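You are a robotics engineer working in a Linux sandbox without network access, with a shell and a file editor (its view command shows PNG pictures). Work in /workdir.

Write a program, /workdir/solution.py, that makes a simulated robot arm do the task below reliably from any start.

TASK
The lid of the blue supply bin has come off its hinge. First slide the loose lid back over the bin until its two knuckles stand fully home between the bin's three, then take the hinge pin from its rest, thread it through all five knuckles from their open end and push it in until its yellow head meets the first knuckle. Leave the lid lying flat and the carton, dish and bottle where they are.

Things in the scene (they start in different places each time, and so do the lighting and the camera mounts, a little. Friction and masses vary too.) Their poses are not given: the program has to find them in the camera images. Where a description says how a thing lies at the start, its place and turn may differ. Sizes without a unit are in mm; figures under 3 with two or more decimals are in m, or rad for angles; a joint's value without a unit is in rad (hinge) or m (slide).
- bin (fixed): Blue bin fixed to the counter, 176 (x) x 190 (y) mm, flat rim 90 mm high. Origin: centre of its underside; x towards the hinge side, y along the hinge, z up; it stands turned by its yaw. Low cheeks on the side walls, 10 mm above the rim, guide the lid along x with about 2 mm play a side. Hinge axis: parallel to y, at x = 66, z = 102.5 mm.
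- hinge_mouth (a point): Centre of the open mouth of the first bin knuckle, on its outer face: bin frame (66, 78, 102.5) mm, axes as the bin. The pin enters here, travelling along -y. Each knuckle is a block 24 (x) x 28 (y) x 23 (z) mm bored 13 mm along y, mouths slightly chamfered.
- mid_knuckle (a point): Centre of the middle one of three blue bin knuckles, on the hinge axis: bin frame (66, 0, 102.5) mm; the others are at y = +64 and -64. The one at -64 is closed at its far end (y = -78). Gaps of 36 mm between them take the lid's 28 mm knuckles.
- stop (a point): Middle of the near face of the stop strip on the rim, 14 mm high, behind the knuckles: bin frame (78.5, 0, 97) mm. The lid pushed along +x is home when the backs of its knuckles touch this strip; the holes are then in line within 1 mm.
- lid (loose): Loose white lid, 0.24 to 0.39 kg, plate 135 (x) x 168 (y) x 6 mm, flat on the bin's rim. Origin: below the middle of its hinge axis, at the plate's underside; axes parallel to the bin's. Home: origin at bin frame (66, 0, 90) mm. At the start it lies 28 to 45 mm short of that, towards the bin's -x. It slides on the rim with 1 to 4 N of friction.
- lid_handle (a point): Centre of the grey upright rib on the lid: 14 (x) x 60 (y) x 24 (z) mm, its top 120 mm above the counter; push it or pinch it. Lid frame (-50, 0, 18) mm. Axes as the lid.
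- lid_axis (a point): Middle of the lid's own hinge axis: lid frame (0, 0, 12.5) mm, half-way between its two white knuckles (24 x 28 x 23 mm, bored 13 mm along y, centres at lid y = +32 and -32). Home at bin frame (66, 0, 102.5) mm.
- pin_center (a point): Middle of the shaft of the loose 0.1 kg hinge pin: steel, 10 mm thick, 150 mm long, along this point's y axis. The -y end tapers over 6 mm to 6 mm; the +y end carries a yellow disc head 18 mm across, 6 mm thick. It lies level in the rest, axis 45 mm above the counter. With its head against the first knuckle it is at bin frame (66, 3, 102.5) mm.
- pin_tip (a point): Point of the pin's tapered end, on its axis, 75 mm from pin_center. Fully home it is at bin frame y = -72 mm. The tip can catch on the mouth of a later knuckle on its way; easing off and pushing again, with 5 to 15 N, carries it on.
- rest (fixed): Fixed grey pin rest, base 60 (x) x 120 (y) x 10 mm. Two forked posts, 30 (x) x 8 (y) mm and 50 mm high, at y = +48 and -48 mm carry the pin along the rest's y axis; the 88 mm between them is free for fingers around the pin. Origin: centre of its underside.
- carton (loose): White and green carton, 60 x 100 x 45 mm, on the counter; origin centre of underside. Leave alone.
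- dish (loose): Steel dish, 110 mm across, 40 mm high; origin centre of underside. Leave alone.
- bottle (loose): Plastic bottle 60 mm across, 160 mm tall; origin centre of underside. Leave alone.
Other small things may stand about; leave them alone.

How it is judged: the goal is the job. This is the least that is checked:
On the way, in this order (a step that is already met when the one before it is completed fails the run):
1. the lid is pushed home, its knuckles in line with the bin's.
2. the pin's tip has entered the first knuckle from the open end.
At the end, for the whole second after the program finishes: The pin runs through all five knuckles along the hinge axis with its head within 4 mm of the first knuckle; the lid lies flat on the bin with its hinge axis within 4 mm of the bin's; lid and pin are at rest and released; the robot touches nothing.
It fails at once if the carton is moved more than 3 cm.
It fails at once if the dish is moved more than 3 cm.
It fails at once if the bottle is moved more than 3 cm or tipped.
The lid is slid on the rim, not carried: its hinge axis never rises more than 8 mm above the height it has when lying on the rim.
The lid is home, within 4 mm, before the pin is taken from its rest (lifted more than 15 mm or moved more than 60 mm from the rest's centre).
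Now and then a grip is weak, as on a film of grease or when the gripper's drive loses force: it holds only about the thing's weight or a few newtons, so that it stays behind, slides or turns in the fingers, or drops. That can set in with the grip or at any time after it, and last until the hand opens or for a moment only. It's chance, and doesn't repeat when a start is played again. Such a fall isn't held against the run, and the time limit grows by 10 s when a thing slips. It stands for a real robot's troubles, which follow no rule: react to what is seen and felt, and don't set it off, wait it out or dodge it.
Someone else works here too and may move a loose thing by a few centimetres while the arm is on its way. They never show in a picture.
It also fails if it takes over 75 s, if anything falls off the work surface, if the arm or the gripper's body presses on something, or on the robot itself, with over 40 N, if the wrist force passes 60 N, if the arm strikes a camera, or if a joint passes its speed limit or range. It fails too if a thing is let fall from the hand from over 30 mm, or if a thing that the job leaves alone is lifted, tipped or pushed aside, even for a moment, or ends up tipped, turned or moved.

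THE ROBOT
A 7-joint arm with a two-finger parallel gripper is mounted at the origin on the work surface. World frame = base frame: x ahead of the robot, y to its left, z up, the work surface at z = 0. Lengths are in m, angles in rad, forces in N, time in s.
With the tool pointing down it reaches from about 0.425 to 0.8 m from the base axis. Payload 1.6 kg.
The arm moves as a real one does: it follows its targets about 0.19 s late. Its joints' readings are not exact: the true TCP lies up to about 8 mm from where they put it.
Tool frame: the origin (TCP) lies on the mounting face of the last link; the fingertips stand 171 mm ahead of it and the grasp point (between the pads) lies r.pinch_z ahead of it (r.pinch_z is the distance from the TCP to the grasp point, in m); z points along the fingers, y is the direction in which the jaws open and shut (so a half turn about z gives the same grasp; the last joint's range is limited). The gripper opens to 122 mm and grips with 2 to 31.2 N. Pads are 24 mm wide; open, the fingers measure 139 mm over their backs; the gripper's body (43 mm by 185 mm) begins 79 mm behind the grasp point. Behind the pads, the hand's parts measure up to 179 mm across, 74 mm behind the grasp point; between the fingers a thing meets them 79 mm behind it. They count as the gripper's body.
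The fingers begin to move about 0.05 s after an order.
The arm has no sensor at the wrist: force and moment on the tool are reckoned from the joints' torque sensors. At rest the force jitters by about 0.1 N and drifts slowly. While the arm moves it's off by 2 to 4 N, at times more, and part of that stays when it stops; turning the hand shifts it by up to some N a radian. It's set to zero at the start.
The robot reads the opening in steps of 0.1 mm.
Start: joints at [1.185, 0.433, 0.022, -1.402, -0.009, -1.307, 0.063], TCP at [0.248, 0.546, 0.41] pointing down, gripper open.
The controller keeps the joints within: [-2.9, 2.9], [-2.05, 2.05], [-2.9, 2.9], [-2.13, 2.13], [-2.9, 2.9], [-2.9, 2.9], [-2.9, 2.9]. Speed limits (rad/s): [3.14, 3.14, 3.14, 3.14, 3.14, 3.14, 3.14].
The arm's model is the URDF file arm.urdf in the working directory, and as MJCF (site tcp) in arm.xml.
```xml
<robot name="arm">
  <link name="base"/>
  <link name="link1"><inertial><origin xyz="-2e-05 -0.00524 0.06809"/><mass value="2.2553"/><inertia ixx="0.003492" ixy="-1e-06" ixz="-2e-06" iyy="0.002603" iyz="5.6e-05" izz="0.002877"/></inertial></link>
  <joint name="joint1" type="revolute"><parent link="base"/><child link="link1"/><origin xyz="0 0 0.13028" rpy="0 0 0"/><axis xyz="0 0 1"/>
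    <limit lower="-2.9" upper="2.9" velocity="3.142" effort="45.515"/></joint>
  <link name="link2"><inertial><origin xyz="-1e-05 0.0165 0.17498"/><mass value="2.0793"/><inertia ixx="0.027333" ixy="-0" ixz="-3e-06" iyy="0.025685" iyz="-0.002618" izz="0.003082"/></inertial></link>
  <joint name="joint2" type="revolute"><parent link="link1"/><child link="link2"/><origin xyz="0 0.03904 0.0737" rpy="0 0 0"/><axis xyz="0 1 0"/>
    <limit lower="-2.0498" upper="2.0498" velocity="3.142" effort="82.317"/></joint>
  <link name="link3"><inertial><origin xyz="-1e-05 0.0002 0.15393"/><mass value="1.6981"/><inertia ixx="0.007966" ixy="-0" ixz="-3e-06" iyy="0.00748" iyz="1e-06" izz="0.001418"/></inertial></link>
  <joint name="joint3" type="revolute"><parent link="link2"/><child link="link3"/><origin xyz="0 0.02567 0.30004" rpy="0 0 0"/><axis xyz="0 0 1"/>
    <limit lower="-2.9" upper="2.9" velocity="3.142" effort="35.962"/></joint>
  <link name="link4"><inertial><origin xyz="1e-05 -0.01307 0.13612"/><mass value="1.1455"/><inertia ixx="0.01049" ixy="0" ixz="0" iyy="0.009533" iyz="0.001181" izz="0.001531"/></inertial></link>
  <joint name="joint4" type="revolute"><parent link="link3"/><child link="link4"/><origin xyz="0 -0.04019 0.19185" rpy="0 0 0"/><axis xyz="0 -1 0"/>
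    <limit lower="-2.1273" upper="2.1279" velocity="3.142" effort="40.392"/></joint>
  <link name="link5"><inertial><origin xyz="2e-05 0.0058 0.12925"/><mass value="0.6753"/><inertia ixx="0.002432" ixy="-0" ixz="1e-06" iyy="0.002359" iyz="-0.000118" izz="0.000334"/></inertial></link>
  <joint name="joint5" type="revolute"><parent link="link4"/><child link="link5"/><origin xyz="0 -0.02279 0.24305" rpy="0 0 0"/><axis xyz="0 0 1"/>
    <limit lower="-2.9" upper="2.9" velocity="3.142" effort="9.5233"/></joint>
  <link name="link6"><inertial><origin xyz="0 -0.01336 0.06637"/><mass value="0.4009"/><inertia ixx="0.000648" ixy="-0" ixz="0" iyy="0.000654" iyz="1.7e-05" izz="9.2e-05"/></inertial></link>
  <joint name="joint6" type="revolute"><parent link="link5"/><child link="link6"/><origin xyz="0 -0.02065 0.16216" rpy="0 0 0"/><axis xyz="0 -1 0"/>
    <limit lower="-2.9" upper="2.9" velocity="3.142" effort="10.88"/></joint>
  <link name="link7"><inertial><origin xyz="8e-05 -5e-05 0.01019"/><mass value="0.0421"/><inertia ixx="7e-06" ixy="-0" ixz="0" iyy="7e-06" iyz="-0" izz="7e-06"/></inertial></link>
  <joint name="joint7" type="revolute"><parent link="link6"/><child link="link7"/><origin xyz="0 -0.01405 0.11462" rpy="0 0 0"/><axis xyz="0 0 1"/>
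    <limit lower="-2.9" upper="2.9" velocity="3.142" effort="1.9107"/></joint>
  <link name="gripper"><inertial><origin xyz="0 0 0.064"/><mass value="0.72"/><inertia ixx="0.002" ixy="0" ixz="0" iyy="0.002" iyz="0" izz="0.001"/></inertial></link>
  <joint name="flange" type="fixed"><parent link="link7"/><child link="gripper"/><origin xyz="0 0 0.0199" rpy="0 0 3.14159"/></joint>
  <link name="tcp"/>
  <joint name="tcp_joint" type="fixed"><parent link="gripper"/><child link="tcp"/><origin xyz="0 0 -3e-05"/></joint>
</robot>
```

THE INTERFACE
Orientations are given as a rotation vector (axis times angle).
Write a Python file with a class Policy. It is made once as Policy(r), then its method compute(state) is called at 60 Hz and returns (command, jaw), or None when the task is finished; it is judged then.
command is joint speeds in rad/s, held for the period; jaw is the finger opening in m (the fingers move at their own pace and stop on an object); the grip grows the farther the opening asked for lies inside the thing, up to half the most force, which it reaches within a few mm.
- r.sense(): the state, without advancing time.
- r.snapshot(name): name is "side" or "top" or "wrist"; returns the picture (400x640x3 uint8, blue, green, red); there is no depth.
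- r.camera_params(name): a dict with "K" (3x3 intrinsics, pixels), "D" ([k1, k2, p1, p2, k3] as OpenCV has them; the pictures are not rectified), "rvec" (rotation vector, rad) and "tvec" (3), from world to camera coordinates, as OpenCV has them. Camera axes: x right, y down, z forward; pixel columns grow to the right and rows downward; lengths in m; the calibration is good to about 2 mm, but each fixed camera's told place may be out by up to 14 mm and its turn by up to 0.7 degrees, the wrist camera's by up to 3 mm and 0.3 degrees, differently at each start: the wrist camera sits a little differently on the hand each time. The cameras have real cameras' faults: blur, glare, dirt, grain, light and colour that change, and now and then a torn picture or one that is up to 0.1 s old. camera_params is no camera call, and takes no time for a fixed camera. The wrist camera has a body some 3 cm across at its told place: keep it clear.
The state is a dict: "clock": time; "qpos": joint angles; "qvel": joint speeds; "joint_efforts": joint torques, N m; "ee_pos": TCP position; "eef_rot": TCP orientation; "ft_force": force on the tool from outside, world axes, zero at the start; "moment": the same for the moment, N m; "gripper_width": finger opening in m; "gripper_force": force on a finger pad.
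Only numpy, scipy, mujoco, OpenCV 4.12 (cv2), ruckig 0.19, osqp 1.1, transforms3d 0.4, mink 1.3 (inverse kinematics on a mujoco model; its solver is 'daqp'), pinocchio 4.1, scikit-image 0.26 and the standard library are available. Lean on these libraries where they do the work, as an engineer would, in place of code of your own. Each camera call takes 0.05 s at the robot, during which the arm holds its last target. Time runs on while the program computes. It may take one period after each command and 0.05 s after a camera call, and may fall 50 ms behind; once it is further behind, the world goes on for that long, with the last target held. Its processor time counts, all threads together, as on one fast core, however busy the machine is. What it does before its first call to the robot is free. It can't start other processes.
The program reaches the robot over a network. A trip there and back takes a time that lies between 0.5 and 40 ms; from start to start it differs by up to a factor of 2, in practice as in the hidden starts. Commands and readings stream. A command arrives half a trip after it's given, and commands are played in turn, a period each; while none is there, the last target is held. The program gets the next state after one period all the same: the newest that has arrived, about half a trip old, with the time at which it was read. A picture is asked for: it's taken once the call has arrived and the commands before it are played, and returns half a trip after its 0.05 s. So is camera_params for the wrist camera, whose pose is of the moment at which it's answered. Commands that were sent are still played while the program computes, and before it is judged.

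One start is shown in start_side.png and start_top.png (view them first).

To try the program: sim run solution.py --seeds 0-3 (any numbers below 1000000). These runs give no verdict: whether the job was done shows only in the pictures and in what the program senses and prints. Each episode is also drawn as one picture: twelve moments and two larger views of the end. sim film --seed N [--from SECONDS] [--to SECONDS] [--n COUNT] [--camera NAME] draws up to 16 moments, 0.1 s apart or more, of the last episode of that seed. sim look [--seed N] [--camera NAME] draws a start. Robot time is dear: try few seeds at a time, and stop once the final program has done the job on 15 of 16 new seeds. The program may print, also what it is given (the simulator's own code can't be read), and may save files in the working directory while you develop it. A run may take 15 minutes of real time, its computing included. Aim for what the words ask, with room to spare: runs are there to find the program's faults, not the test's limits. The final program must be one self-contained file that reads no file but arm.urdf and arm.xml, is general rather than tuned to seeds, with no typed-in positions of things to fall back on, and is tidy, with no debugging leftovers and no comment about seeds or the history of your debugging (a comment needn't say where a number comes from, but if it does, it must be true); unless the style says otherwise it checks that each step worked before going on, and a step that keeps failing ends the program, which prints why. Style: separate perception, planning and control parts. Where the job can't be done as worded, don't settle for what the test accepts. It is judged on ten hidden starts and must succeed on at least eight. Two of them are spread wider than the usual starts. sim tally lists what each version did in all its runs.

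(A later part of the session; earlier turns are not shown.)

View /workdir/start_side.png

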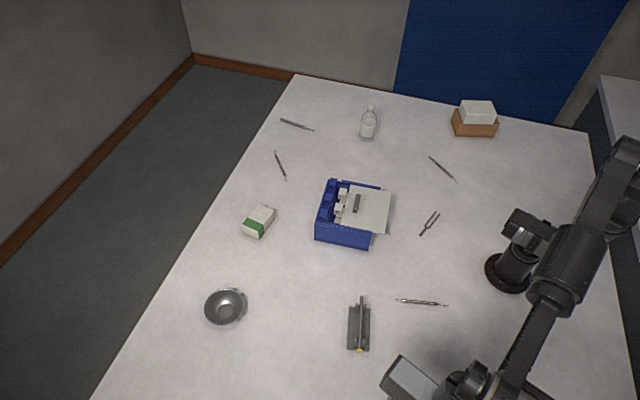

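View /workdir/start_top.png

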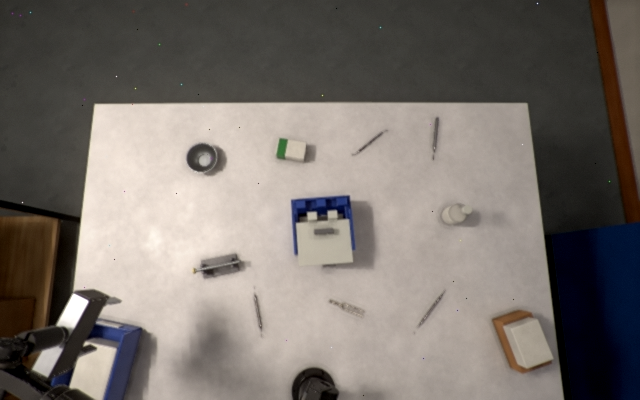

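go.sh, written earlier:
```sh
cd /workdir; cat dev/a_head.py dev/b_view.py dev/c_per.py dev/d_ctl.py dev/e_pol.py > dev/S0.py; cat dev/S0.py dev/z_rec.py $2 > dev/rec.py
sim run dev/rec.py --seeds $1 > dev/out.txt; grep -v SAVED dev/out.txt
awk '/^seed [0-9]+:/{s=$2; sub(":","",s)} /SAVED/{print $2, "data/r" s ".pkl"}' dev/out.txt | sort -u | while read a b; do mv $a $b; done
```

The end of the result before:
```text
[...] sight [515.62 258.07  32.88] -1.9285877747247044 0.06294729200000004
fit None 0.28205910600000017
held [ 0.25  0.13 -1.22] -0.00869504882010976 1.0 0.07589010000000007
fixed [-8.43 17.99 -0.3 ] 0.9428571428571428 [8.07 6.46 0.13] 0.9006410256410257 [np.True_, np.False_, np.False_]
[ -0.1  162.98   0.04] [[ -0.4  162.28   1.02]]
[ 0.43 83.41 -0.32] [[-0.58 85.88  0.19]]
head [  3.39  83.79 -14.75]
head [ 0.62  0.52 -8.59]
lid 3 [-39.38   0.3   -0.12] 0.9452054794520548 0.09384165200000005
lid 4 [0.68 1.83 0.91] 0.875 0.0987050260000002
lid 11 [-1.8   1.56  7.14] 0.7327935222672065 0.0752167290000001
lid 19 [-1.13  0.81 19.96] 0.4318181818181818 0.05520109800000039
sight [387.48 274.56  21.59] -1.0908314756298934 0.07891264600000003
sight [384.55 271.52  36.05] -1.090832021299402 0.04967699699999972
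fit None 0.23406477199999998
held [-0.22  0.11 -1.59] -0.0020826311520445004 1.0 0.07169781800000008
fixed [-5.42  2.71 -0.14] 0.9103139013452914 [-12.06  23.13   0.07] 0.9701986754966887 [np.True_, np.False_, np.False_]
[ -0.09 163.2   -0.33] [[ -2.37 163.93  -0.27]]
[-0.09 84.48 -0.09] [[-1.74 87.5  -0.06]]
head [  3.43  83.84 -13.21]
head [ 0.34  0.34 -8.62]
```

```bash
cd /workdir; cat > dev/t3.py <<'E'
import sys,time; sys.path.insert(0,'dev')
import S0 as S; from S0 import *; from util import *
ims=[]
for seed in (0,1):
    V,L=load(S,seed); x=np.r_[V[8].at_height(yellow_spots(V[8])[0][1],.0464)[0],[-1.932,-1.107][seed],0]
    print(triangulate([V[7],V[8]],[yellow_spots(v)[0][1] for v in(V[7],V[8])]))
    for i in (7,8):
        v=V[i]; x[:3]=v.at_height(yellow_spots(v)[0][1],.0464)[0]; x,_=refine([head_edges(v,pin_at,x)],x,[.01,.01,1e-5,1e-5,1e-5],[4,3]); e=head_edges(v,pin_at,x)
        uv,n,_=e.linearise(x); t,s,o=e.peaks(uv,n,3); print(o[np.arange(len(o)),np.argmax(s*(t>0),1)].mean())
        u=(v.project(x[:3])[0]*8).astype(int); ims.append(draw(S,v,[e],x,8)[u[1]-200:u[1]+200,u[0]-200:u[0]+200])
    for i in(4,11):
        l,_=fit_lid(V[i],V[-1].bin)
mont(ims,4)
E
python3 dev/t3.py
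```

View /workdir/dev/v.png

```text
(array([0.54, 0.32, 0.05]), np.float64(2.5027353999228632e-05))
-0.6732918721690242
-0.7047355578332726
(array([0.35, 0.33, 0.05]), np.float64(1.7262799571813465e-05))
-0.5705119680668063
-0.4914686301579842
```

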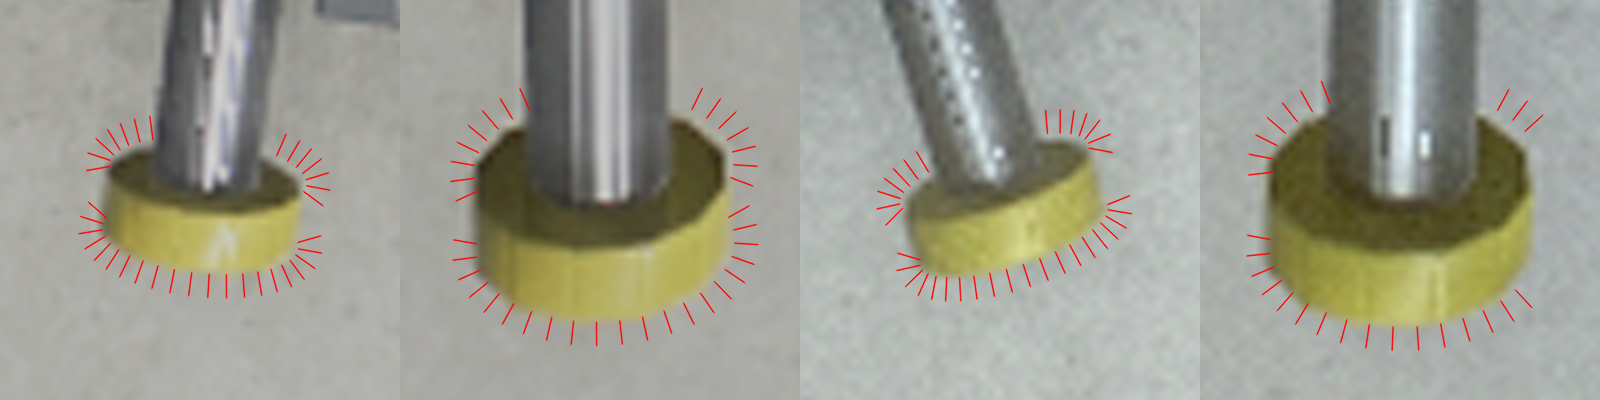

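```bash
cd /workdir; python3 - <<'E'
def sub(f,*pairs):
    s=open(f).read()
    for a,b in pairs:
        assert a in s,a; s=s.replace(a,b)
    open(f,'w').write(s)
sub('dev/b_view.py',("    weight: float = 1.0\n","    weight: float = 1.0\n    inset: float = 0.0\n"),("return uv[seen], normal[seen]","return (uv - self.inset * normal)[seen], normal[seen]"),
("0 if it may be either.\n","0 if it may be either.\n    The channel is averaged over span pixels to each side, and changes inset pixels inside the true edge.\n"))
sub('dev/c_per.py',('''    place = outline(view, pose, x, pin_solids(), *(np.concatenate(part) for part in zip(*rims)))
    return Edges(view, view.yellow, 1, place, view.hand_mask, 2)''','''    place = outline(view, pose, x, pin_solids(), *(np.concatenate(part) for part in zip(*rims)))
    return Edges(view, view.yellow, 1, place, view.hand_mask, 2, inset=0.6)'''),
('''        x = offset - [0, HEAD_THICKNESS / 2, 0]
''','''        x = np.array([offset[0], offset[1] - HEAD_THICKNESS / 2, -droop(offset[1] - HEAD_THICKNESS / 2)])
'''),("x, [0.01, 0.01, 0.01], reaches)\n        if support > 0.35 and x[1] < 0.14 and x[2] > -0.035:","x, [0.01, 0.01, 0.0005], reaches)\n        if support > 0.35 and x[1] < 0.135:"),
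("def fit_head_on_hinge",'''def droop(gap):
    """How far below the hinge axis the head of a released pin hangs, a gap short of home."""
    inside = TIP_X - HEAD_X - gap
    return BORE_PLAY * (1 + 2 * gap / max(inside - PIN_TAPER, 20 * MM) if inside < TIP_X - 5 * MM else 1)


def fit_head_on_hinge'''))
E
cat > dev/sub.py <<'E'
def sub(f,*pairs):
    s=open(f).read()
    for a,b in pairs:
        assert s.count(a)==1,(s.count(a),a); s=s.replace(a,b)
    open(f,'w').write(s)
def cut(f,a,b,new):
    s=open(f).read(); i=s.index(a); j=s.index(b,i) if b else len(s); open(f,'w').write(s[:i]+new+s[j:])
E
cat >> dev/z_rec.py <<'E'

def _spy(name, fmt):
    f = globals()[name]
    def g(*a, **k):
        o = f(*a, **k); print('        .', name, fmt(o)); return o
    globals()[name] = g
_fp = lambda p: p and '%s yaw %.3f pitch %.3f' % (p.pos * 1e3, p.yaw, p.pitch)
_spy('fit_bin', lambda o: '%s %.3f q%.2f' % (o[0](MOUTH) * 1e3, o[0].yaw, o[1])); _spy('fit_lid', lambda o: '%s q%.2f' % (o[0] * 1e3, o[1]))
_spy('sight_pin', _fp); _spy('fit_pin', _fp); _spy('fit_held_pin', lambda o: '%s tip %s q%.2f' % (_fp(o[0]), o[0]([TIP_X, 0, 0]) * 1e3, o[1]))
_spy('fit_head_on_hinge', lambda o: o if o is None else o * 1e3)
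E
bash dev/go.sh 2-5
```

```text
seed 2: ran (52.57 s, 0.52 s of it while the program computed)
  peaks (forces smoothed over 0.04 s; joint_speed as a share of its limit): {'wrist_N': 9.37, 'joint_speed': 0.27}
  printed:
            . fit_bin [671.1 -25.4 104.7] -0.188 q0.98
            . fit_lid [-34.    0.6   4.4] q0.91
            . fit_bin [684.3 -18.2 104.8] -0.186 q0.82
            . fit_bin [687.8  -2.8 104.2] -0.184 q0.89
            . fit_bin [671.1 -25.3 104.7] -0.187 q0.99
            . fit_lid [ 1.  -1.5 -8.3] q0.88
     11.6 s  lid pushed: -1.0 mm from home
            . sight_pin [472.2 305.7  36.3] yaw -1.527 pitch 0.000
            . sight_pin [472.1 303.4  43.8] yaw -1.518 pitch 0.000
            . fit_pin [472.7 301.6  46.8] yaw -1.506 pitch 0.009
     20.1 s  pin gripped at [0.5 0.3 0. ]
     20.6 s  trying again: the pin slipped out of the fingers
            . sight_pin [470.7 303.9  39.1] yaw -1.527 pitch 0.000
            . sight_pin [471.2 300.5  47.4] yaw -1.501 pitch 0.000
            . fit_pin [471.7 300.9  46.3] yaw -1.503 pitch 0.002
     31.6 s  pin gripped at [0.5 0.3 0. ]
            . fit_held_pin [-0.3  0.  -0.9] yaw 0.000 pitch -0.001 tip [81.7  0.  -1. ] q1.00
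     40.8 s  pin fed in 61 mm
            . fit_head_on_hinge [-1.1 89.4 -6.4]
            . fit_head_on_hinge [ 1.1 -0.2 -1.5]
     51.3 s  pin pushed: its head is -0.2 mm from the knuckle
            . fit_lid [ 2.1 -1.5 21.4] q0.82
     51.3 s  done: the lid is home and the pin is seated
seed 3: ran (40.43 s, 0.17 s of it while the program computed)
  peaks (forces smoothed over 0.04 s; joint_speed as a share of its limit): {'wrist_N': 11.35, 'joint_speed': 0.28}
  printed:
            . fit_bin [618.4   3.3 103.5] 0.030 q0.84
            . fit_lid [-43.9  -0.    0.2] q0.80
            . fit_bin [620.9  -1.6 103.6] 0.026 q0.85
            . fit_bin [620.8  -3.3 103.6] 0.037 q0.91
            . fit_bin [618.2   2.9 104.5] 0.028 q0.96
            . fit_lid [ 0.3  0.2 -0.5] q0.66
     11.8 s  lid pushed: -0.3 mm from home
            . sight_pin [588.6 274.7  39. ] yaw -1.431 pitch 0.000
            . sight_pin [588.7 274.2  42.3] yaw -1.431 pitch 0.000
            . fit_pin [589.3 272.9  39.6] yaw -1.412 pitch -0.076
     19.7 s  pin gripped at [0.6 0.3 0. ]
            . fit_held_pin [0.5 0.1 6.4] yaw 0.001 pitch 0.058 tip [82.3  0.2 11.2] q1.00
     23.5 s  the pin's tip has shifted 11.7 mm in the hand
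     28.8 s  pin fed in 56 mm
            . fit_head_on_hinge [-0.4 92.9 -7. ]
            . fit_head_on_hinge [ 0.4 -0.1 -1.5]
     39.1 s  pin pushed: its head is -0.1 mm from the knuckle
            . fit_lid [ 0.6 -2.9  3.2] q0.78
     39.1 s  done: the lid is home and the pin is seated
seed 4: ran (39.92 s, 0.35 s of it while the program computed)
  peaks (forces smoothed over 0.04 s; joint_speed as a share of its limit): {'wrist_N': 9.55, 'joint_speed': 0.29}
  printed:
            . fit_bin [ 628.8 -106.7  104.6] -0.192 q0.87
            . fit_lid [-33.9  -0.1   0.8] q0.82
            . fit_bin [616.9 -98.9 104.5] -0.197 q0.94
            . fit_bin [625.  -95.1 104.4] -0.188 q0.72
            . fit_bin [ 628.5 -106.8  104.7] -0.192 q0.97
            . fit_lid [ 1.   0.3 -9.6] q0.80
     11.8 s  lid pushed: -1.0 mm from home
            . sight_pin [590.3 199.6  37.1] yaw -1.772 pitch 0.000
            . sight_pin [591.  199.6  39.6] yaw -1.780 pitch -0.000
            . fit_pin [588.5 196.4  46. ] yaw -1.784 pitch 0.010
     20.2 s  pin gripped at [0.6 0.2 0. ]
            . fit_held_pin [-0.5  0.1 -1. ] yaw 0.000 pitch -0.007 tip [81.5  0.2 -1.6] q0.96
     28.4 s  pin fed in 62 mm
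            . fit_head_on_hinge [ 1.4 86.6 -6. ]
            . fit_head_on_hinge [ 1.4 -0.1 -1.5]
     38.6 s  pin pushed: its head is -0.1 mm from the knuckle
            . fit_lid [ 2.1 -1.6 13.6] q0.70
     38.6 s  done: the lid is home and the pin is seated
seed 5: ran (40.77 s, 0.27 s of it while the program computed)
  peaks (forces smoothed over 0.04 s; joint_speed as a share of its limit): {'wrist_N': 9.26, 'joint_speed': 0.31}
  printed:
            . fit_bin [548.8 -43.2 103.9] -0.103 q0.98
            . fit_lid [-43.9  -0.    3. ] q0.79
            . fit_bin [545.8 -39.1 103.9] -0.102 q0.97
            . fit_bin [549.  -36.3 103.8] -0.096 q0.91
            . fit_bin [548.5 -43.7 104.4] -0.103 q0.96
            . fit_lid [ 0.9 -1.  -1.8] q0.90
     12.1 s  lid pushed: -0.9 mm from home
            . sight_pin [442.  384.7  38.6] yaw -1.841 pitch 0.000
            . sight_pin [445.3 385.5  38.8] yaw -1.833 pitch 0.000
            . fit_pin [440.  381.5  47.5] yaw -1.863 pitch 0.011
     20.5 s  pin gripped at [0.4 0.4 0. ]
            . fit_held_pin [-1.5  0.1 -1.9] yaw 0.001 pitch -0.016 tip [80.5  0.2 -3.3] q1.00
     24.8 s  the pin's tip has shifted -3.3 mm in the hand
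     29.3 s  pin fed in 61 mm
            . fit_head_on_hinge [-0.2 89.  -6.4]
            . fit_head_on_hinge [ 0.9 -0.1 -1.5]
     39.5 s  pin pushed: its head is -0.1 mm from the knuckle
            . fit_lid [ 1.8 -1.  20.9] q0.81
     39.5 s  done: the lid is home and the pin is seated
seed 2 drawn, picture: /workdir/pics/film_22_2.png
seed 3 drawn, picture: /workdir/pics/film_22_3.png
seed 4 drawn, picture: /workdir/pics/film_22_4.png
seed 5 drawn, picture: /workdir/pics/film_22_5.png
4 run
```

```bash
cd /workdir; cat > dev/t3.py <<'E'
import sys,time; sys.path.insert(0,'dev')
import S0 as S; from S0 import *; from util import *; from plot import plot
last=[]; R=S.refine
def spy(g,*a,**k):
    o=R(g,*a,**k); last.append((g,o[0],o[1])); return o
S.refine=spy; ims=[]
for seed in (3,5):
    V,L=load(S,seed); print([(i,v.name,round(v.t,1)) for i,v in enumerate(V)])
    p=fit_pin(V[9:11],sight_pin(V[9])); print([(l[1]*1e3,np.array(l[2])) for l in last[-3:]])
    ims+=[draw(S,V[i],*last[-1][:2],2)[:,250:950] for i in(9,10)]
mont(ims,2)
ims=[]
for seed in (3,4):
    V,L=load(S,seed)
    for i in (4,5):
        fit_lid(V[i],V[6].bin); ims.append(draw(S,V[i],*last[-1][:2],3)[100:900,300:1000])
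mont(ims,2,'dev/v2.png')
V,L=load(S,2); m=(L[:,0]>18)&(L[:,0]<23); L=L[m]
plot(L[:,0],[('F',L[:,7:10]),('w',np.c_[np.minimum(L[:,13]*1e3,20),L[:,14]]),('z',L[:,6]*1e3)],'dev/v3.png',H=160)
E
python3 dev/t3.py
```

View /workdir/dev/v.png

View /workdir/dev/v2.png

View /workdir/dev/v3.png

```text
[(0, 'top', 0.0), (1, 'side', 0.0), (2, 'wrist', 0.2), (3, 'wrist', 1.0), (4, 'wrist', 4.3), (5, 'wrist', 11.8), (6, 'top', 12.2), (7, 'side', 12.2), (8, 'wrist', 14.4), (9, 'wrist', 15.8), (10, 'wrist', 17.3), (11, 'top', 17.3), (12, 'side', 23.4), (13, 'wrist', 23.5), (14, 'side', 28.8), (15, 'wrist', 31.1), (16, 'wrist', 39.1)]
[(array([  578.23,   342.18,    45.55, -1414.17,   -60.  ]), array([0.94, 0.91])), (array([  578.12,   343.44,    44.1 , -1412.92,   -69.47]), array([0.82, 0.91, 0.12, 0.71, 0.97, 0.56])), (array([  578.09,   342.85,    44.99, -1411.92,   -76.  ]), array([0.94, 0.91, 0.12, 0.56, 0.94, 0.62, 0.67]))]
[(0, 'top', 0.0), (1, 'side', 0.0), (2, 'wrist', 0.2), (3, 'wrist', 1.0), (4, 'wrist', 4.6), (5, 'wrist', 12.1), (6, 'top', 12.5), (7, 'side', 12.5), (8, 'wrist', 15.1), (9, 'wrist', 16.6), (10, 'wrist', 18.2), (11, 'top', 18.2), (12, 'side', 24.7), (13, 'wrist', 24.8), (14, 'side', 29.3), (15, 'wrist', 31.5), (16, 'wrist', 39.5)]
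[(array([  460.97,   450.91,    44.54, -1857.6 ,     0.  ]), array([0.97, 0.97])), (array([  460.51,   449.71,    46.33, -1862.97,    13.79]), array([0.85, 1.  , 0.79, 0.82, 0.68, 0.94])), (array([  460.39,   449.48,    46.7 , -1862.58,    10.68]), array([0.82, 1.  , 0.76, 0.76, 0.68, 0.97, 1.  ]))]
```

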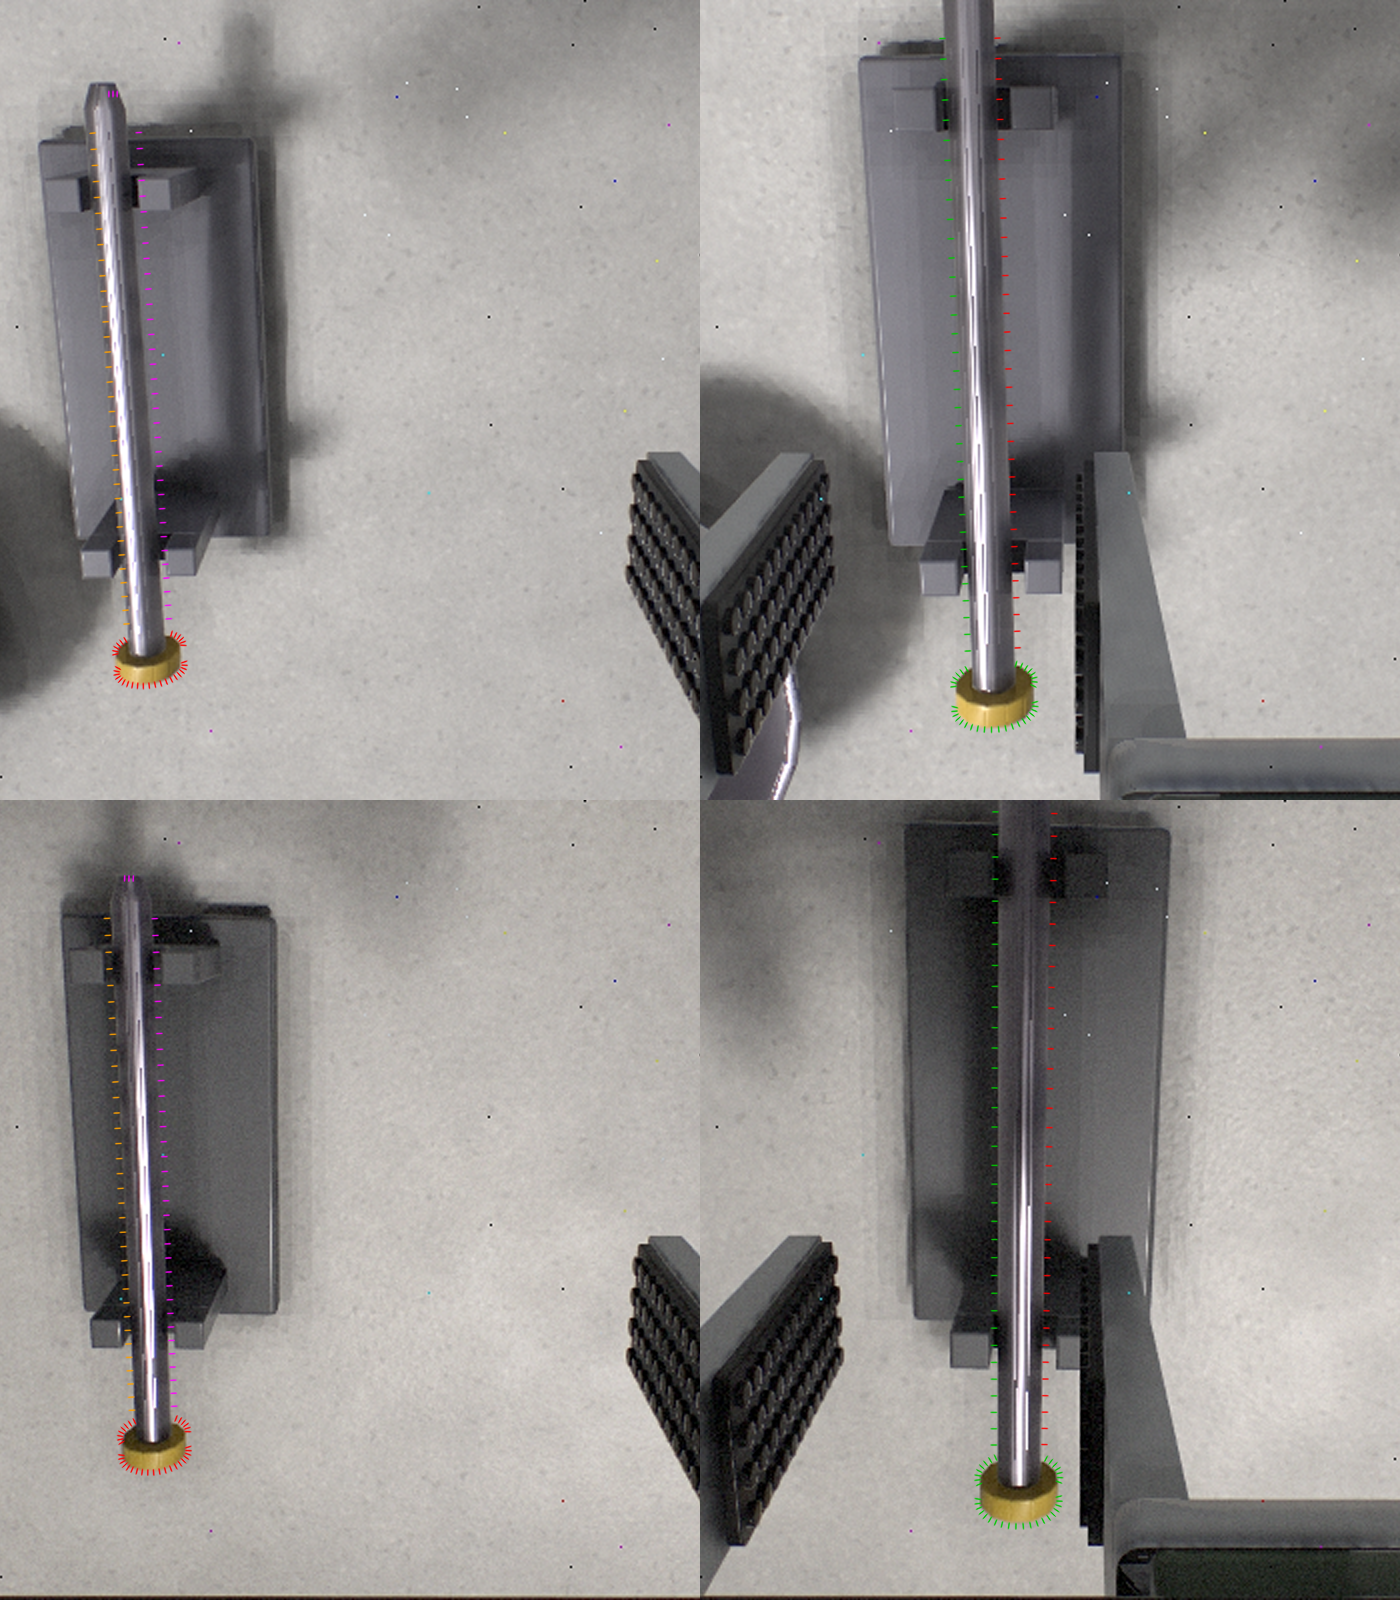

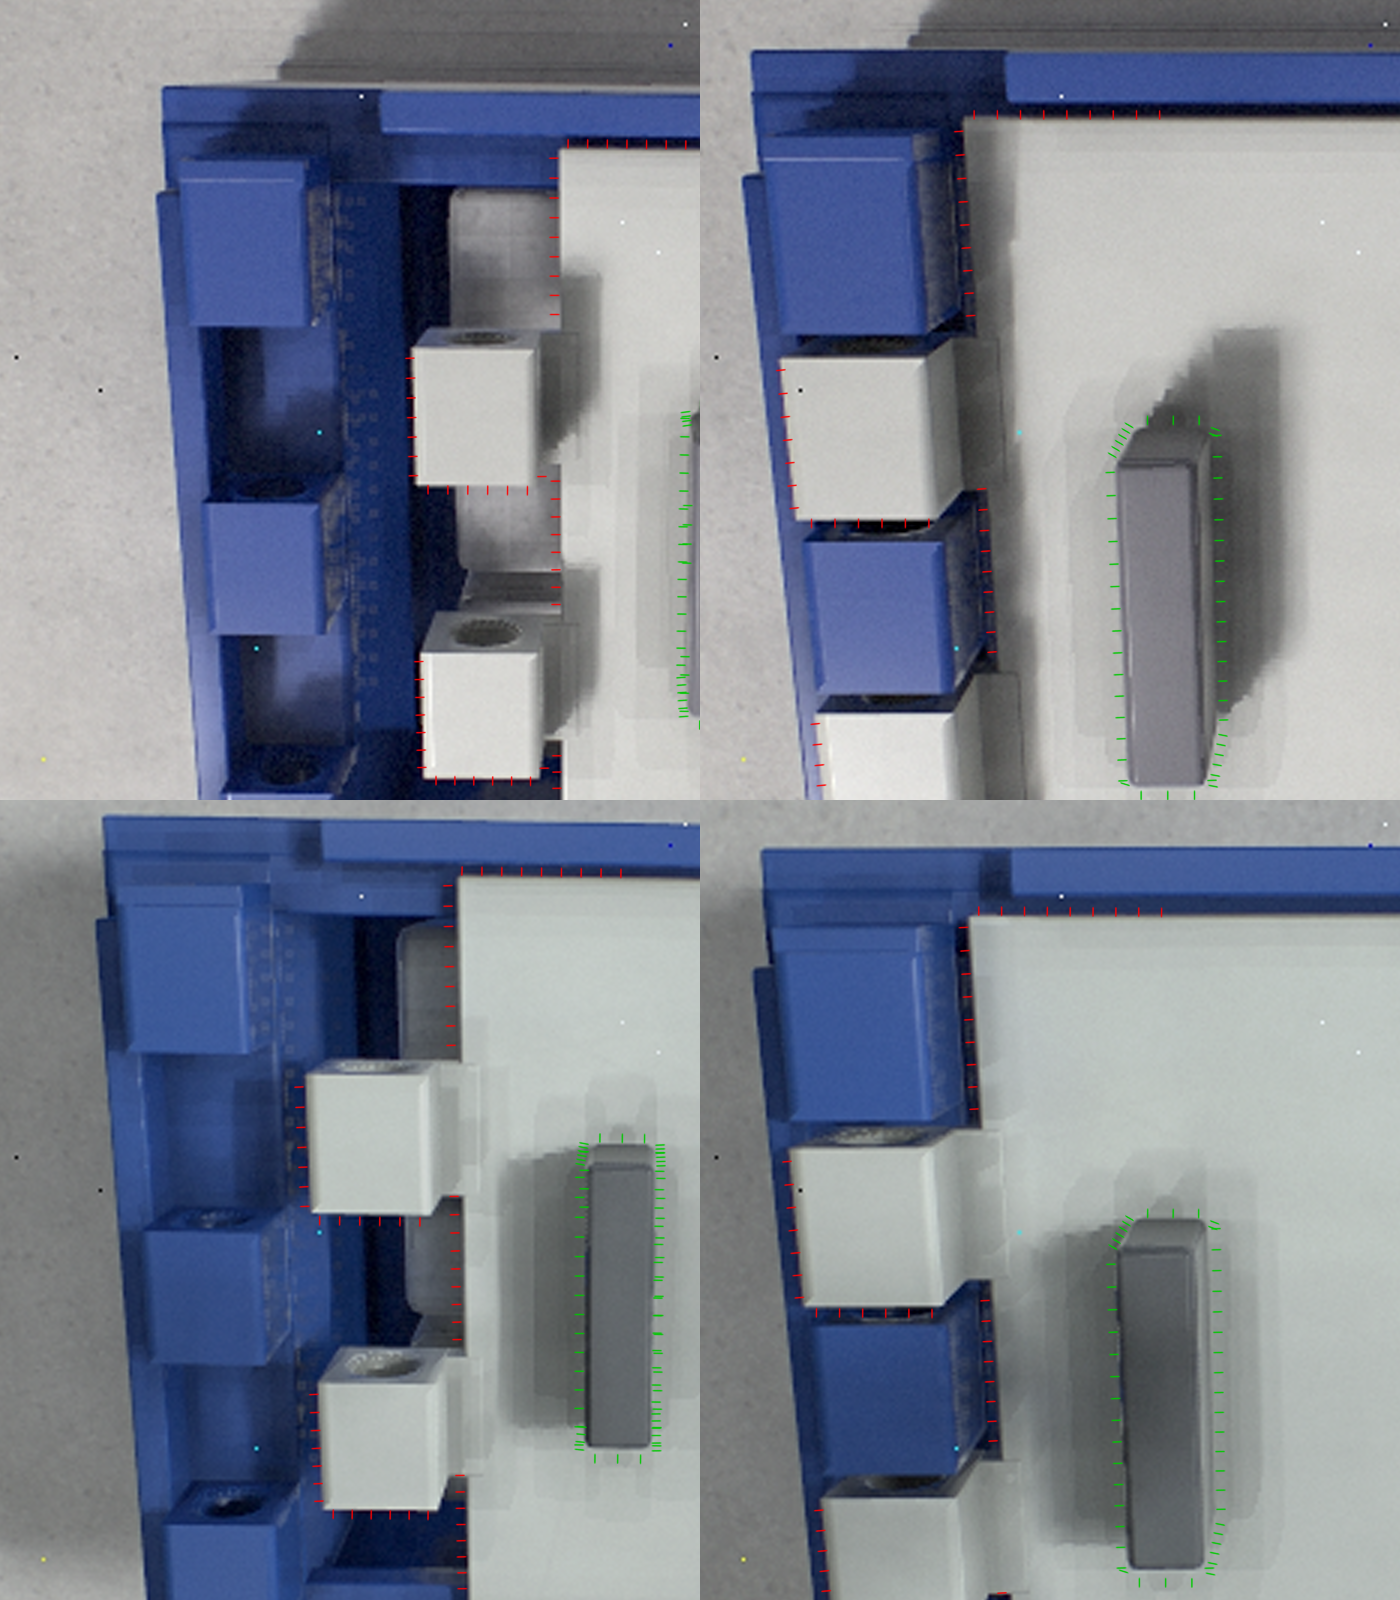

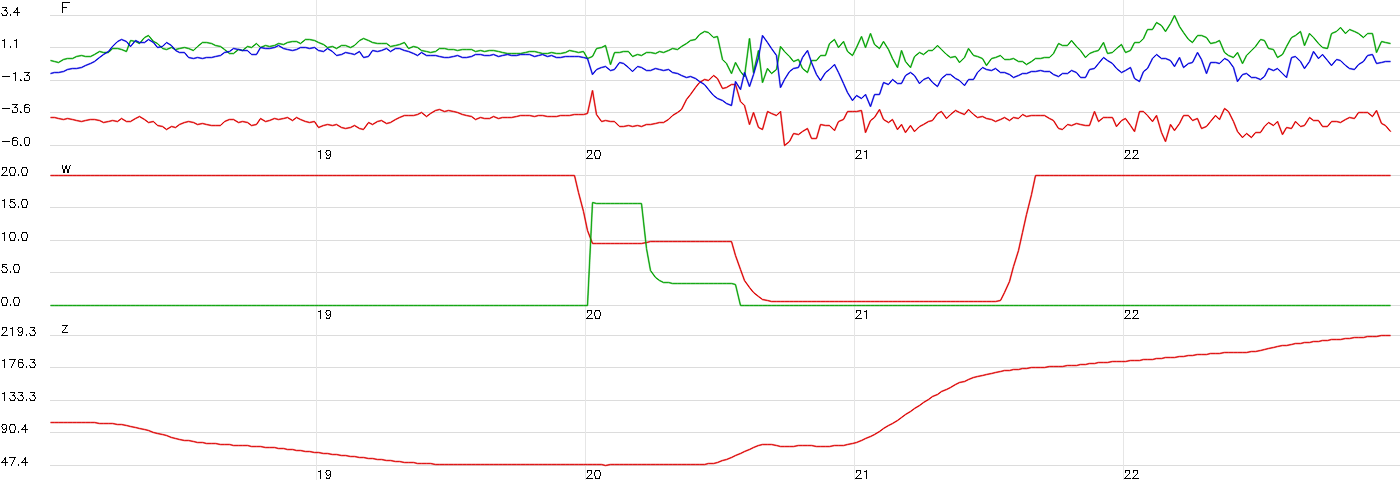

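```bash
cd /workdir; python3 - <<'E'
import sys; sys.path.insert(0,'dev'); from sub import *
sub('dev/c_per.py',('''    x, _ = refine(heads + shafts, x, [0.01, 0.01, 0.01, 0.05, 0.1], [3, 2, 2])
    x, support = refine(heads + shafts + [tip_edges(views[0], pin_at)], x, [0.01, 0.01, 0.01, 0.05, 0.1], [4, 2])
    return pin_at(x) if np.mean(support[:2]) > 0.5 and np.mean(support[2:6]) > 0.45 else None
''','''    x, _ = scan(shafts, x, [0], [0], [0], np.arange(-0.06, 0.06, 0.002), np.arange(-0.15, 0.15, 0.006))
    groups = heads + shafts + [tip_edges(views[0], pin_at)]
    x, support = refine(groups, x, [0.01, 0.01, 0.01, 0.05, 0.1], [3, 2, 2])
    if abs(x[4]) < 0.03 and abs(x[2] - REST_Z) < 10 * MM:
        x, support = refine(groups, x, [0.01, 0.01, 0.01, 0.05, 0.001], [3, 2], prior=x * [1, 1, 1, 1, 0])
    return pin_at(x) if np.mean(support[:2]) > 0.5 and np.mean(support[2:6]) > 0.5 else None
'''),
('''        for reaches in ([6, 4], [3, 2]):
            x, (support,) = refine([head_edges(view, pose, x)], x, [0.01, 0.01, 0.0005], reaches)
        if support > 0.35 and x[1] < 0.135:
            return x
''','''        by_size, _ = refine([head_edges(view, pose, x)], x, [0.05, 0.05, 0.2], [8, 6, 4, 3])
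        for reaches in ([6, 4], [3, 2]):
            x, (support,) = refine([head_edges(view, pose, x)], x, [0.01, 0.01, 0.0005], reaches)
        if support > 0.4 and x[1] < 0.135 and by_size[2] > -0.05:
            return x
'''))
sub('dev/d_ctl.py',("cost=np.array([0, 0, 1e-2, 0, 0, 0, 0]) + 1e-5)","cost=np.array([0, 0, 1e-2, 0, 0, 0, 0]) + 1e-5, gain=0.03)"),
('''            if (max_force and (tare - self.force) @ direction > max_force) or (abort and abort()):
''','''            resistance = (tare - self.force) @ direction - TURN_DRIFT * np.abs(self.pose - start)[3:].sum()
            if (max_force and resistance > max_force) or (abort and abort()):
'''),
("class Arm:","TURN_DRIFT = 10.0   # N by which the force reading may shift per radian that the hand turns\n\n\nclass Arm:"),
('''    def command(self):''','''    @property
    def firm(self):
        return self.state["gripper_force"] > 10 and abs(self.width - 2 * PIN_RADIUS) < 2 * MM

    def command(self):'''))
sub('dev/e_pol.py',("return abs(self.lid[0]) + 46 * MM * abs(self.lid[2]) < 2 * MM","return self.lid[0] - 46 * MM * abs(self.lid[2]) > -1.2 * MM"),
('''if arm.state["gripper_force"] > 10 and abs(arm.width - 2 * PIN_RADIUS) < 2 * MM:''','if arm.firm:'),
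('''        self.say(f"pin gripped at {np.round(self.pin.pos, 3)}")
        yield from self.carry(at_least(shifted(arm.pose, up=0.03), TRAVEL_Z), 0.2)
''','''        self.say("pin gripped")
        yield from arm.move(shifted(arm.pose, up=0.015), 0.04, abort=lambda: not arm.firm)
        if not arm.firm:
            yield from self.put_back("the grip has gone weak")
        yield from self.carry(at_least(shifted(arm.pose, up=0.015), TRAVEL_Z), 0.2)
'''),
('''        yield from self.rise(TRAVEL_Z + 0.03)
        yield from arm.move(at_least(place, TRAVEL_Z + 0.03), 0.3, abort=lambda: arm.empty)
        yield from arm.settle()
''','''        if np.linalg.norm((place - arm.pose)[:2]) > 0.01:
            yield from self.rise(TRAVEL_Z + 0.03)
            yield from arm.move(at_least(place, TRAVEL_Z + 0.03), 0.3, abort=lambda: arm.empty)
            yield from arm.settle()
'''),
('''f"lid pushed: {-self.lid[0] / MM:.1f} mm from home"''','''f"lid pushed: it is {max(-self.lid[0], 0) / MM:.1f} mm short of home"'''))
E
cat dev/a_head.py dev/b_view.py dev/c_per.py dev/d_ctl.py dev/e_pol.py > dev/S0.py
cat > dev/t3.py <<'E'
import sys,time; sys.path.insert(0,'dev')
import S0 as S; from S0 import *; from util import *
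last=[]; R=S.refine
def spy(g,*a,**k):
    o=R(g,*a,**k); last.append((g,o[0],o[1])); return o
S.refine=spy
for seed in (2,3,4,5):
    V,L=load(S,seed); p=fit_pin(V[9:11],sight_pin(V[9])); print(p.pos*1e3,[(l[1]*1e3,np.array(l[2])) for l in last[-2:]])
    for v in V[-2:]: fit_head_on_hinge(v,v.bin); print('   ',[(l[1]*1e3,np.array(l[2])) for l in last[-3::2]])
E
python3 dev/t3.py
cat > dev/inj.py <<'E'

_Q = Policy
class Policy(_Q):
    """dev only: one injected fault, chosen by the start"""
    n = None
    def compute(s, st):
        o = super().compute(st)
        if o is None or s.held is None: return o
        kind = KINDS[int(s.rec[0]['image'].sum()) % len(KINDS)]
        tip = MOUTH[1] - s.bin.inverse()((s.arm.hand @ s.held)([TIP_X, 0, 0]))[1]
        low = abs(s.arm.hand.pos[2] - 0.105) < 0.012 and abs(s.bin.inverse()(s.arm.hand.pos)[0] - MOUTH[0]) < 0.004
        moved = np.linalg.norm((s.arm.hand.pos - s.pin.pos)[:2])
        trig = dict(lift=s.arm.hand.pos[2] > 0.11, transit=moved > 0.09, standoff=low, shallow=low and tip > 0.008, mid=low and tip > 0.026)[kind[0]]
        if s.n is None and trig: s.n = 0; print('INJECT', kind, st['clock'])
        if s.n is not None:
            s.n += 1
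            if s.n < kind[2] and o[1] == 0: return o[0], kind[1]
        return o
E
(cat dev/inj.py; echo "KINDS=[('transit',.02,25),('standoff',.02,25),('lift',.02,25)]") > dev/inj1.py; bash dev/go.sh 6-9 dev/inj1.py
```

```text
[472.85 301.6   46.23] [(array([  468.43,   373.79,    44.11, -1509.04,    26.68]), array([0.97, 0.97, 0.97, 0.76, 0.74, 0.82, 0.33])), (array([  468.11,   372.44,    46.23, -1503.99,     0.02]), array([0.82, 1.  , 0.91, 0.79, 0.74, 0.85, 1.  ]))]
    [(array([  3.31,  99.15, -56.24]), array([0.87])), (array([-1.12, 89.44, -6.45]), array([0.77]))]
    [(array([  9.27,  14.3 , -77.76]), array([0.79])), (array([ 1.1 , -0.15, -1.51]), array([0.58]))]
[588.95 271.12  46.83] [(array([  578.19,   341.31,    46.81, -1418.82,     1.17]), array([0.82, 0.91, 0.94, 0.74, 0.97, 0.38, 1.  ])), (array([  578.19,   341.3 ,    46.83, -1418.61,     0.  ]), array([0.82, 0.94, 0.94, 0.76, 0.97, 0.38, 1.  ]))]
    [(array([  5.93, 104.31, -65.63]), array([0.79])), (array([-0.36, 92.91, -7.  ]), array([0.81]))]
    [(array([  9.85,  17.88, -90.04]), array([0.76])), (array([ 0.41, -0.05, -1.51]), array([0.56]))]
[588.55 196.3   45.52] [(array([  603.53,   265.8 ,    45.28, -1783.99,    10.85]), array([1.  , 1.  , 0.88, 0.76, 0.97, 0.76, 0.67])), (array([  603.48,   265.72,    45.52, -1782.68,     0.02]), array([1.  , 1.  , 0.91, 0.79, 0.97, 0.79, 0.67]))]
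    [(array([  2.34,  88.33, -15.77]), array([0.88])), (array([ 1.38, 86.61, -6.03]), array([0.87]))]
    [(array([  8.49,  13.69, -74.79]), array([0.82])), (array([ 1.44, -0.13, -1.51]), array([0.56]))]
[440.02 381.42  46.89] [(array([  460.66,   450.  ,    45.86, -1863.67,    18.63]), array([0.88, 0.97, 0.79, 0.76, 0.62, 0.94, 1.  ])), (array([  460.35,   449.45,    46.89, -1861.25,     0.02]), array([0.82, 1.  , 0.74, 0.68, 0.65, 0.97, 1.  ]))]
    [(array([  4.39,  98.72, -58.72]), array([0.81])), (array([-0.18, 89.04, -6.41]), array([0.61]))]
    [(array([  8.42,  14.09, -78.12]), array([0.82])), (array([ 0.91, -0.07, -1.51]), array([0.55]))]
seed 6: ran (60.45 s, 0.45 s of it while the program computed)
  peaks (forces smoothed over 0.04 s; joint_speed as a share of its limit): {'wrist_N': 9.95, 'joint_speed': 0.27}
  printed:
            . fit_bin [587.4 -36.1 104.1] -0.063 q0.99
            . fit_lid [-28.    0.5   1.1] q0.86
            . fit_bin [583.9 -35.7 104.3] -0.056 q0.97
            . fit_bin [589.  -28.  104.2] -0.062 q0.90
            . fit_bin [587.2 -36.4 104.5] -0.063 q0.97
            . fit_lid [ 0.6  0.  -0.2] q0.73
     12.3 s  lid pushed: it is 0.0 mm short of home
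            . sight_pin [449.1 338.6  37.4] yaw -1.257 pitch 0.000
            . sight_pin [448.5 339.1  40.2] yaw -1.248 pitch 0.000
            . fit_pin [448.6 334.5  46.6] yaw -1.247 pitch -0.000
     21.0 s  pin gripped
    INJECT ('standoff', 0.02, 25) 24.9833
            . fit_held_pin [-53.9   0.  -10.6] yaw 0.000 pitch -0.506 tip [ 17.8   0.  -50.4] q0.50
            . fit_held_pin [-53.9   0.  -10.4] yaw 0.000 pitch -0.505 tip [ 17.9   0.  -50.1] q0.50
            . fit_held_pin [-53.9   0.  -10.2] yaw 0.000 pitch -0.503 tip [ 17.9   0.  -49.8] q0.50
     27.6 s  trying again: the pin is not seen between the fingers as it should be
            . sight_pin [595.7  77.3   9. ] yaw -1.588 pitch 0.000
            . sight_pin [595.4  77.2   9. ] yaw -1.597 pitch 0.000
            . fit_pin None
            . sight_pin [594.5  77.1   9. ] yaw -1.606 pitch -0.000
            . sight_pin [595.5  77.3   9. ] yaw -1.597 pitch 0.000
            . fit_pin [592.3  77.4   8.2] yaw -1.639 pitch -0.008
     39.6 s  pin gripped
            . fit_held_pin [-0.9  0.1 -5.6] yaw 0.000 pitch -0.022 tip [81.1  0.1 -7.4] q1.00
     47.4 s  pin fed in 65 mm
            . fit_head_on_hinge [ 0.1 83.4 -5.7]
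            . fit_head_on_hinge None
            . fit_head_on_hinge None
            . fit_head_on_hinge [ 0.6  0.1 -1.5]
     59.1 s  pin pushed: its head is 0.1 mm from the knuckle
            . fit_lid [ 0.5 -0.9 -0.7] q0.50
     59.1 s  done: the lid is home and the pin is seated
seed 7: stopped at 75.00 s: out of time (75.0 s, 0.66 s of it while the program computed)
  peaks (forces smoothed over 0.04 s; joint_speed as a share of its limit): {'wrist_N': 9.28, 'joint_speed': 0.37}
  printed:
            . fit_bin [654.7 -67.2 104.2] -0.128 q0.99
            . fit_lid [-39.7   0.8   0.6] q0.90
            . fit_bin [654.9 -64.4 104.3] -0.125 q0.97
            . fit_bin [659.2 -56.  104. ] -0.119 q0.90
            . fit_bin [654.4 -67.5 104.6] -0.129 q0.97
            . fit_lid [ 0.8 -0.  -6.3] q0.78
     12.9 s  lid pushed: it is 0.0 mm short of home
            . sight_pin [399.1 343.6  41.3] yaw -1.745 pitch 0.000
            . sight_pin [398.2 343.3  43.2] yaw -1.772 pitch 0.000
            . fit_pin [398.1 340.9  39.7] yaw -1.752 pitch -0.117
     21.5 s  pin gripped
    INJECT ('transit', 0.02, 25) 23.9167
     24.5 s  trying again: the pin slipped out of the fingers
            . sight_pin [577.8 200.9   9. ] yaw -1.981 pitch 0.000
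            . sight_pin [573.5 203.5   9. ] yaw -2.068 pitch -0.000
            . fit_pin [577.9 201.7   5.7] yaw -2.006 pitch -0.038
     42.0 s  trying again: the fingers can't get at the pin
            . sight_pin [578.3 200.6   9. ] yaw -1.972 pitch 0.000
            . sight_pin [573.5 203.5   9. ] yaw -2.068 pitch 0.000
            . fit_pin [578.1 201.7   4.9] yaw -2.005 pitch -0.046
     60.2 s  trying again: the fingers can't get at the pin
            . sight_pin [577.7 200.8   9. ] yaw -1.981 pitch 0.000
            . sight_pin [574.1 203.1   9. ] yaw -2.059 pitch 0.000
            . fit_pin None
            . sight_pin [577.6 200.8   9. ] yaw -2.007 pitch -0.000
            . sight_pin [573.7 203.3   9. ] yaw -2.068 pitch 0.000
            . fit_pin [578.2 202.2   6.1] yaw -2.011 pitch -0.013
seed 8: ran (54.86 s, 0.33 s of it while the program computed)
  peaks (forces smoothed over 0.04 s; joint_speed as a share of its limit): {'wrist_N': 9.51, 'joint_speed': 0.29}
  printed:
            . fit_bin [560.1  83.2 104. ] 0.119 q1.00
            . fit_lid [-29.9   0.2   5.9] q0.88
            . fit_bin [560.6  79.8 104.1] 0.122 q0.90
            . fit_bin [552.4  66.2 103.9] 0.119 q0.94
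            . fit_bin [560.   82.9 104.6] 0.119 q0.99
            . fit_lid [ 1.  -0.2  0.9] q0.81
     12.0 s  lid pushed: it is 0.0 mm short of home
            . sight_pin [343.8 372.8  40. ] yaw -1.274 pitch 0.000
            . sight_pin [344.1 372.3  42.5] yaw -1.274 pitch -0.000
            . fit_pin [344.  370.7  44.9] yaw -1.274 pitch -0.000
     20.4 s  pin gripped
     21.4 s  trying again: the grip has gone weak
    INJECT ('transit', 0.02, 25) 23.0917
            . sight_pin [342.6 372.3  40.5] yaw -1.274 pitch 0.000
            . sight_pin [343.  372.4  41.9] yaw -1.274 pitch 0.000
            . fit_pin [342.7 370.   45.3] yaw -1.273 pitch 0.000
     32.5 s  pin gripped
            . fit_held_pin [ 0.4 -0.   1.7] yaw 0.000 pitch -0.055 tip [82.3  0.  -2.8] q0.86
     41.9 s  pin fed in 65 mm
            . fit_head_on_hinge [ 0.3 82.6 -5.6]
            . fit_head_on_hinge None
            . fit_head_on_hinge None
            . fit_head_on_hinge [ 0.4  0.1 -1.5]
     53.6 s  pin pushed: its head is 0.1 mm from the knuckle
            . fit_lid [-0.4 -2.8 -9.3] q0.50
     53.6 s  done: the lid is home and the pin is seated
seed 9: stopped at 75.00 s: out of time (75.0 s, 0.93 s of it while the program computed)
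  peaks (forces smoothed over 0.04 s; joint_speed as a share of its limit): {'wrist_N': 38.15, 'joint_speed': 0.67}
  printed:
            . fit_bin [518.4  71.4 103.9] 0.113 q0.83
            . fit_lid [-32.4   1.1   5.3] q0.77
            . fit_bin [531.  81. 104.] 0.117 q0.94
            . fit_bin [517.8  99.6 103.5] 0.125 q0.86
            . fit_bin [518.1  71.4 104.3] 0.115 q0.99
            . fit_lid [ 1.  -0.1 -5.4] q0.82
     12.0 s  lid pushed: it is 0.0 mm short of home
            . sight_pin [513.7 221.1  34.9] yaw -2.251 pitch 0.000
            . sight_pin [517.8 217.6  42.4] yaw -2.234 pitch 0.000
            . fit_pin [513.2 217.   47.8] yaw -2.257 pitch 0.000
     20.7 s  pin gripped
    INJECT ('standoff', 0.02, 25) 24.3917
            . fit_held_pin [-2.   0.  10.8] yaw -0.000 pitch 0.711 tip [60.1  0.  64.4] q0.21
            . fit_held_pin [-2.   0.  -6.9] yaw -0.000 pitch 0.238 tip [77.7  0.  12.4] q0.07
            . fit_held_pin [-2.   0.  -6.1] yaw -0.000 pitch 0.228 tip [77.9 -0.  12.4] q0.11
     27.2 s  trying again: the pin is not seen between the fingers as it should be
            . sight_pin [508.  196.7   9. ] yaw -0.401 pitch 0.000
            . sight_pin [508.8 192.9  18.7] yaw -0.384 pitch 0.000
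            . fit_pin None
            . sight_pin [508.  199.1  14.1] yaw -0.323 pitch 0.000
            . sight_pin [510.  192.2  20.7] yaw -0.384 pitch 0.000
            . fit_pin None
            . sight_pin [508.2 199.   14.3] yaw -0.323 pitch 0.000
            . sight_pin [504.1 196.8   9. ] yaw -0.393 pitch 0.000
            . fit_pin None
            . sight_pin [508.  199.1  14. ] yaw -0.323 pitch 0.000
     41.0 s  trying again: the pin could not be measured
            . sight_pin [510.2 200.5  15.8] yaw -0.305 pitch -0.000
            . sight_pin [506.1 194.6  13.4] yaw -0.393 pitch 0.000
            . fit_pin None
            . sight_pin [508.6 198.7  15.1] yaw -0.323 pitch 0.000
            . sight_pin [508.1 193.8  16.7] yaw -0.384 pitch 0.000
            . fit_pin None
            . sight_pin [508.1 199.1  14.2] yaw -0.323 pitch 0.000
            . sight_pin [508.2 194.   17. ] yaw -0.384 pitch 0.000
            . fit_pin None
            . sight_pin [507.8 199.4  13.8] yaw -0.323 pitch 0.000
     55.9 s  trying again: the pin could not be measured
            . sight_pin None
            . sight_pin None
            . sight_pin [ 161.9 -691.7   57.2] yaw -2.827 pitch -0.000
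            . sight_pin None
            . fit_pin None
            . sight_pin None
            . sight_pin None
            . fit_pin None
            . sight_pin None
            . sight_pin None
seed 6 drawn, picture: /workdir/pics/film_26_6.png
seed 7 drawn, picture: /workdir/pics/film_26_7.png
seed 8 drawn, picture: /workdir/pics/film_26_8.png
seed 9 drawn, picture: /workdir/pics/film_26_9.png
4 run
```

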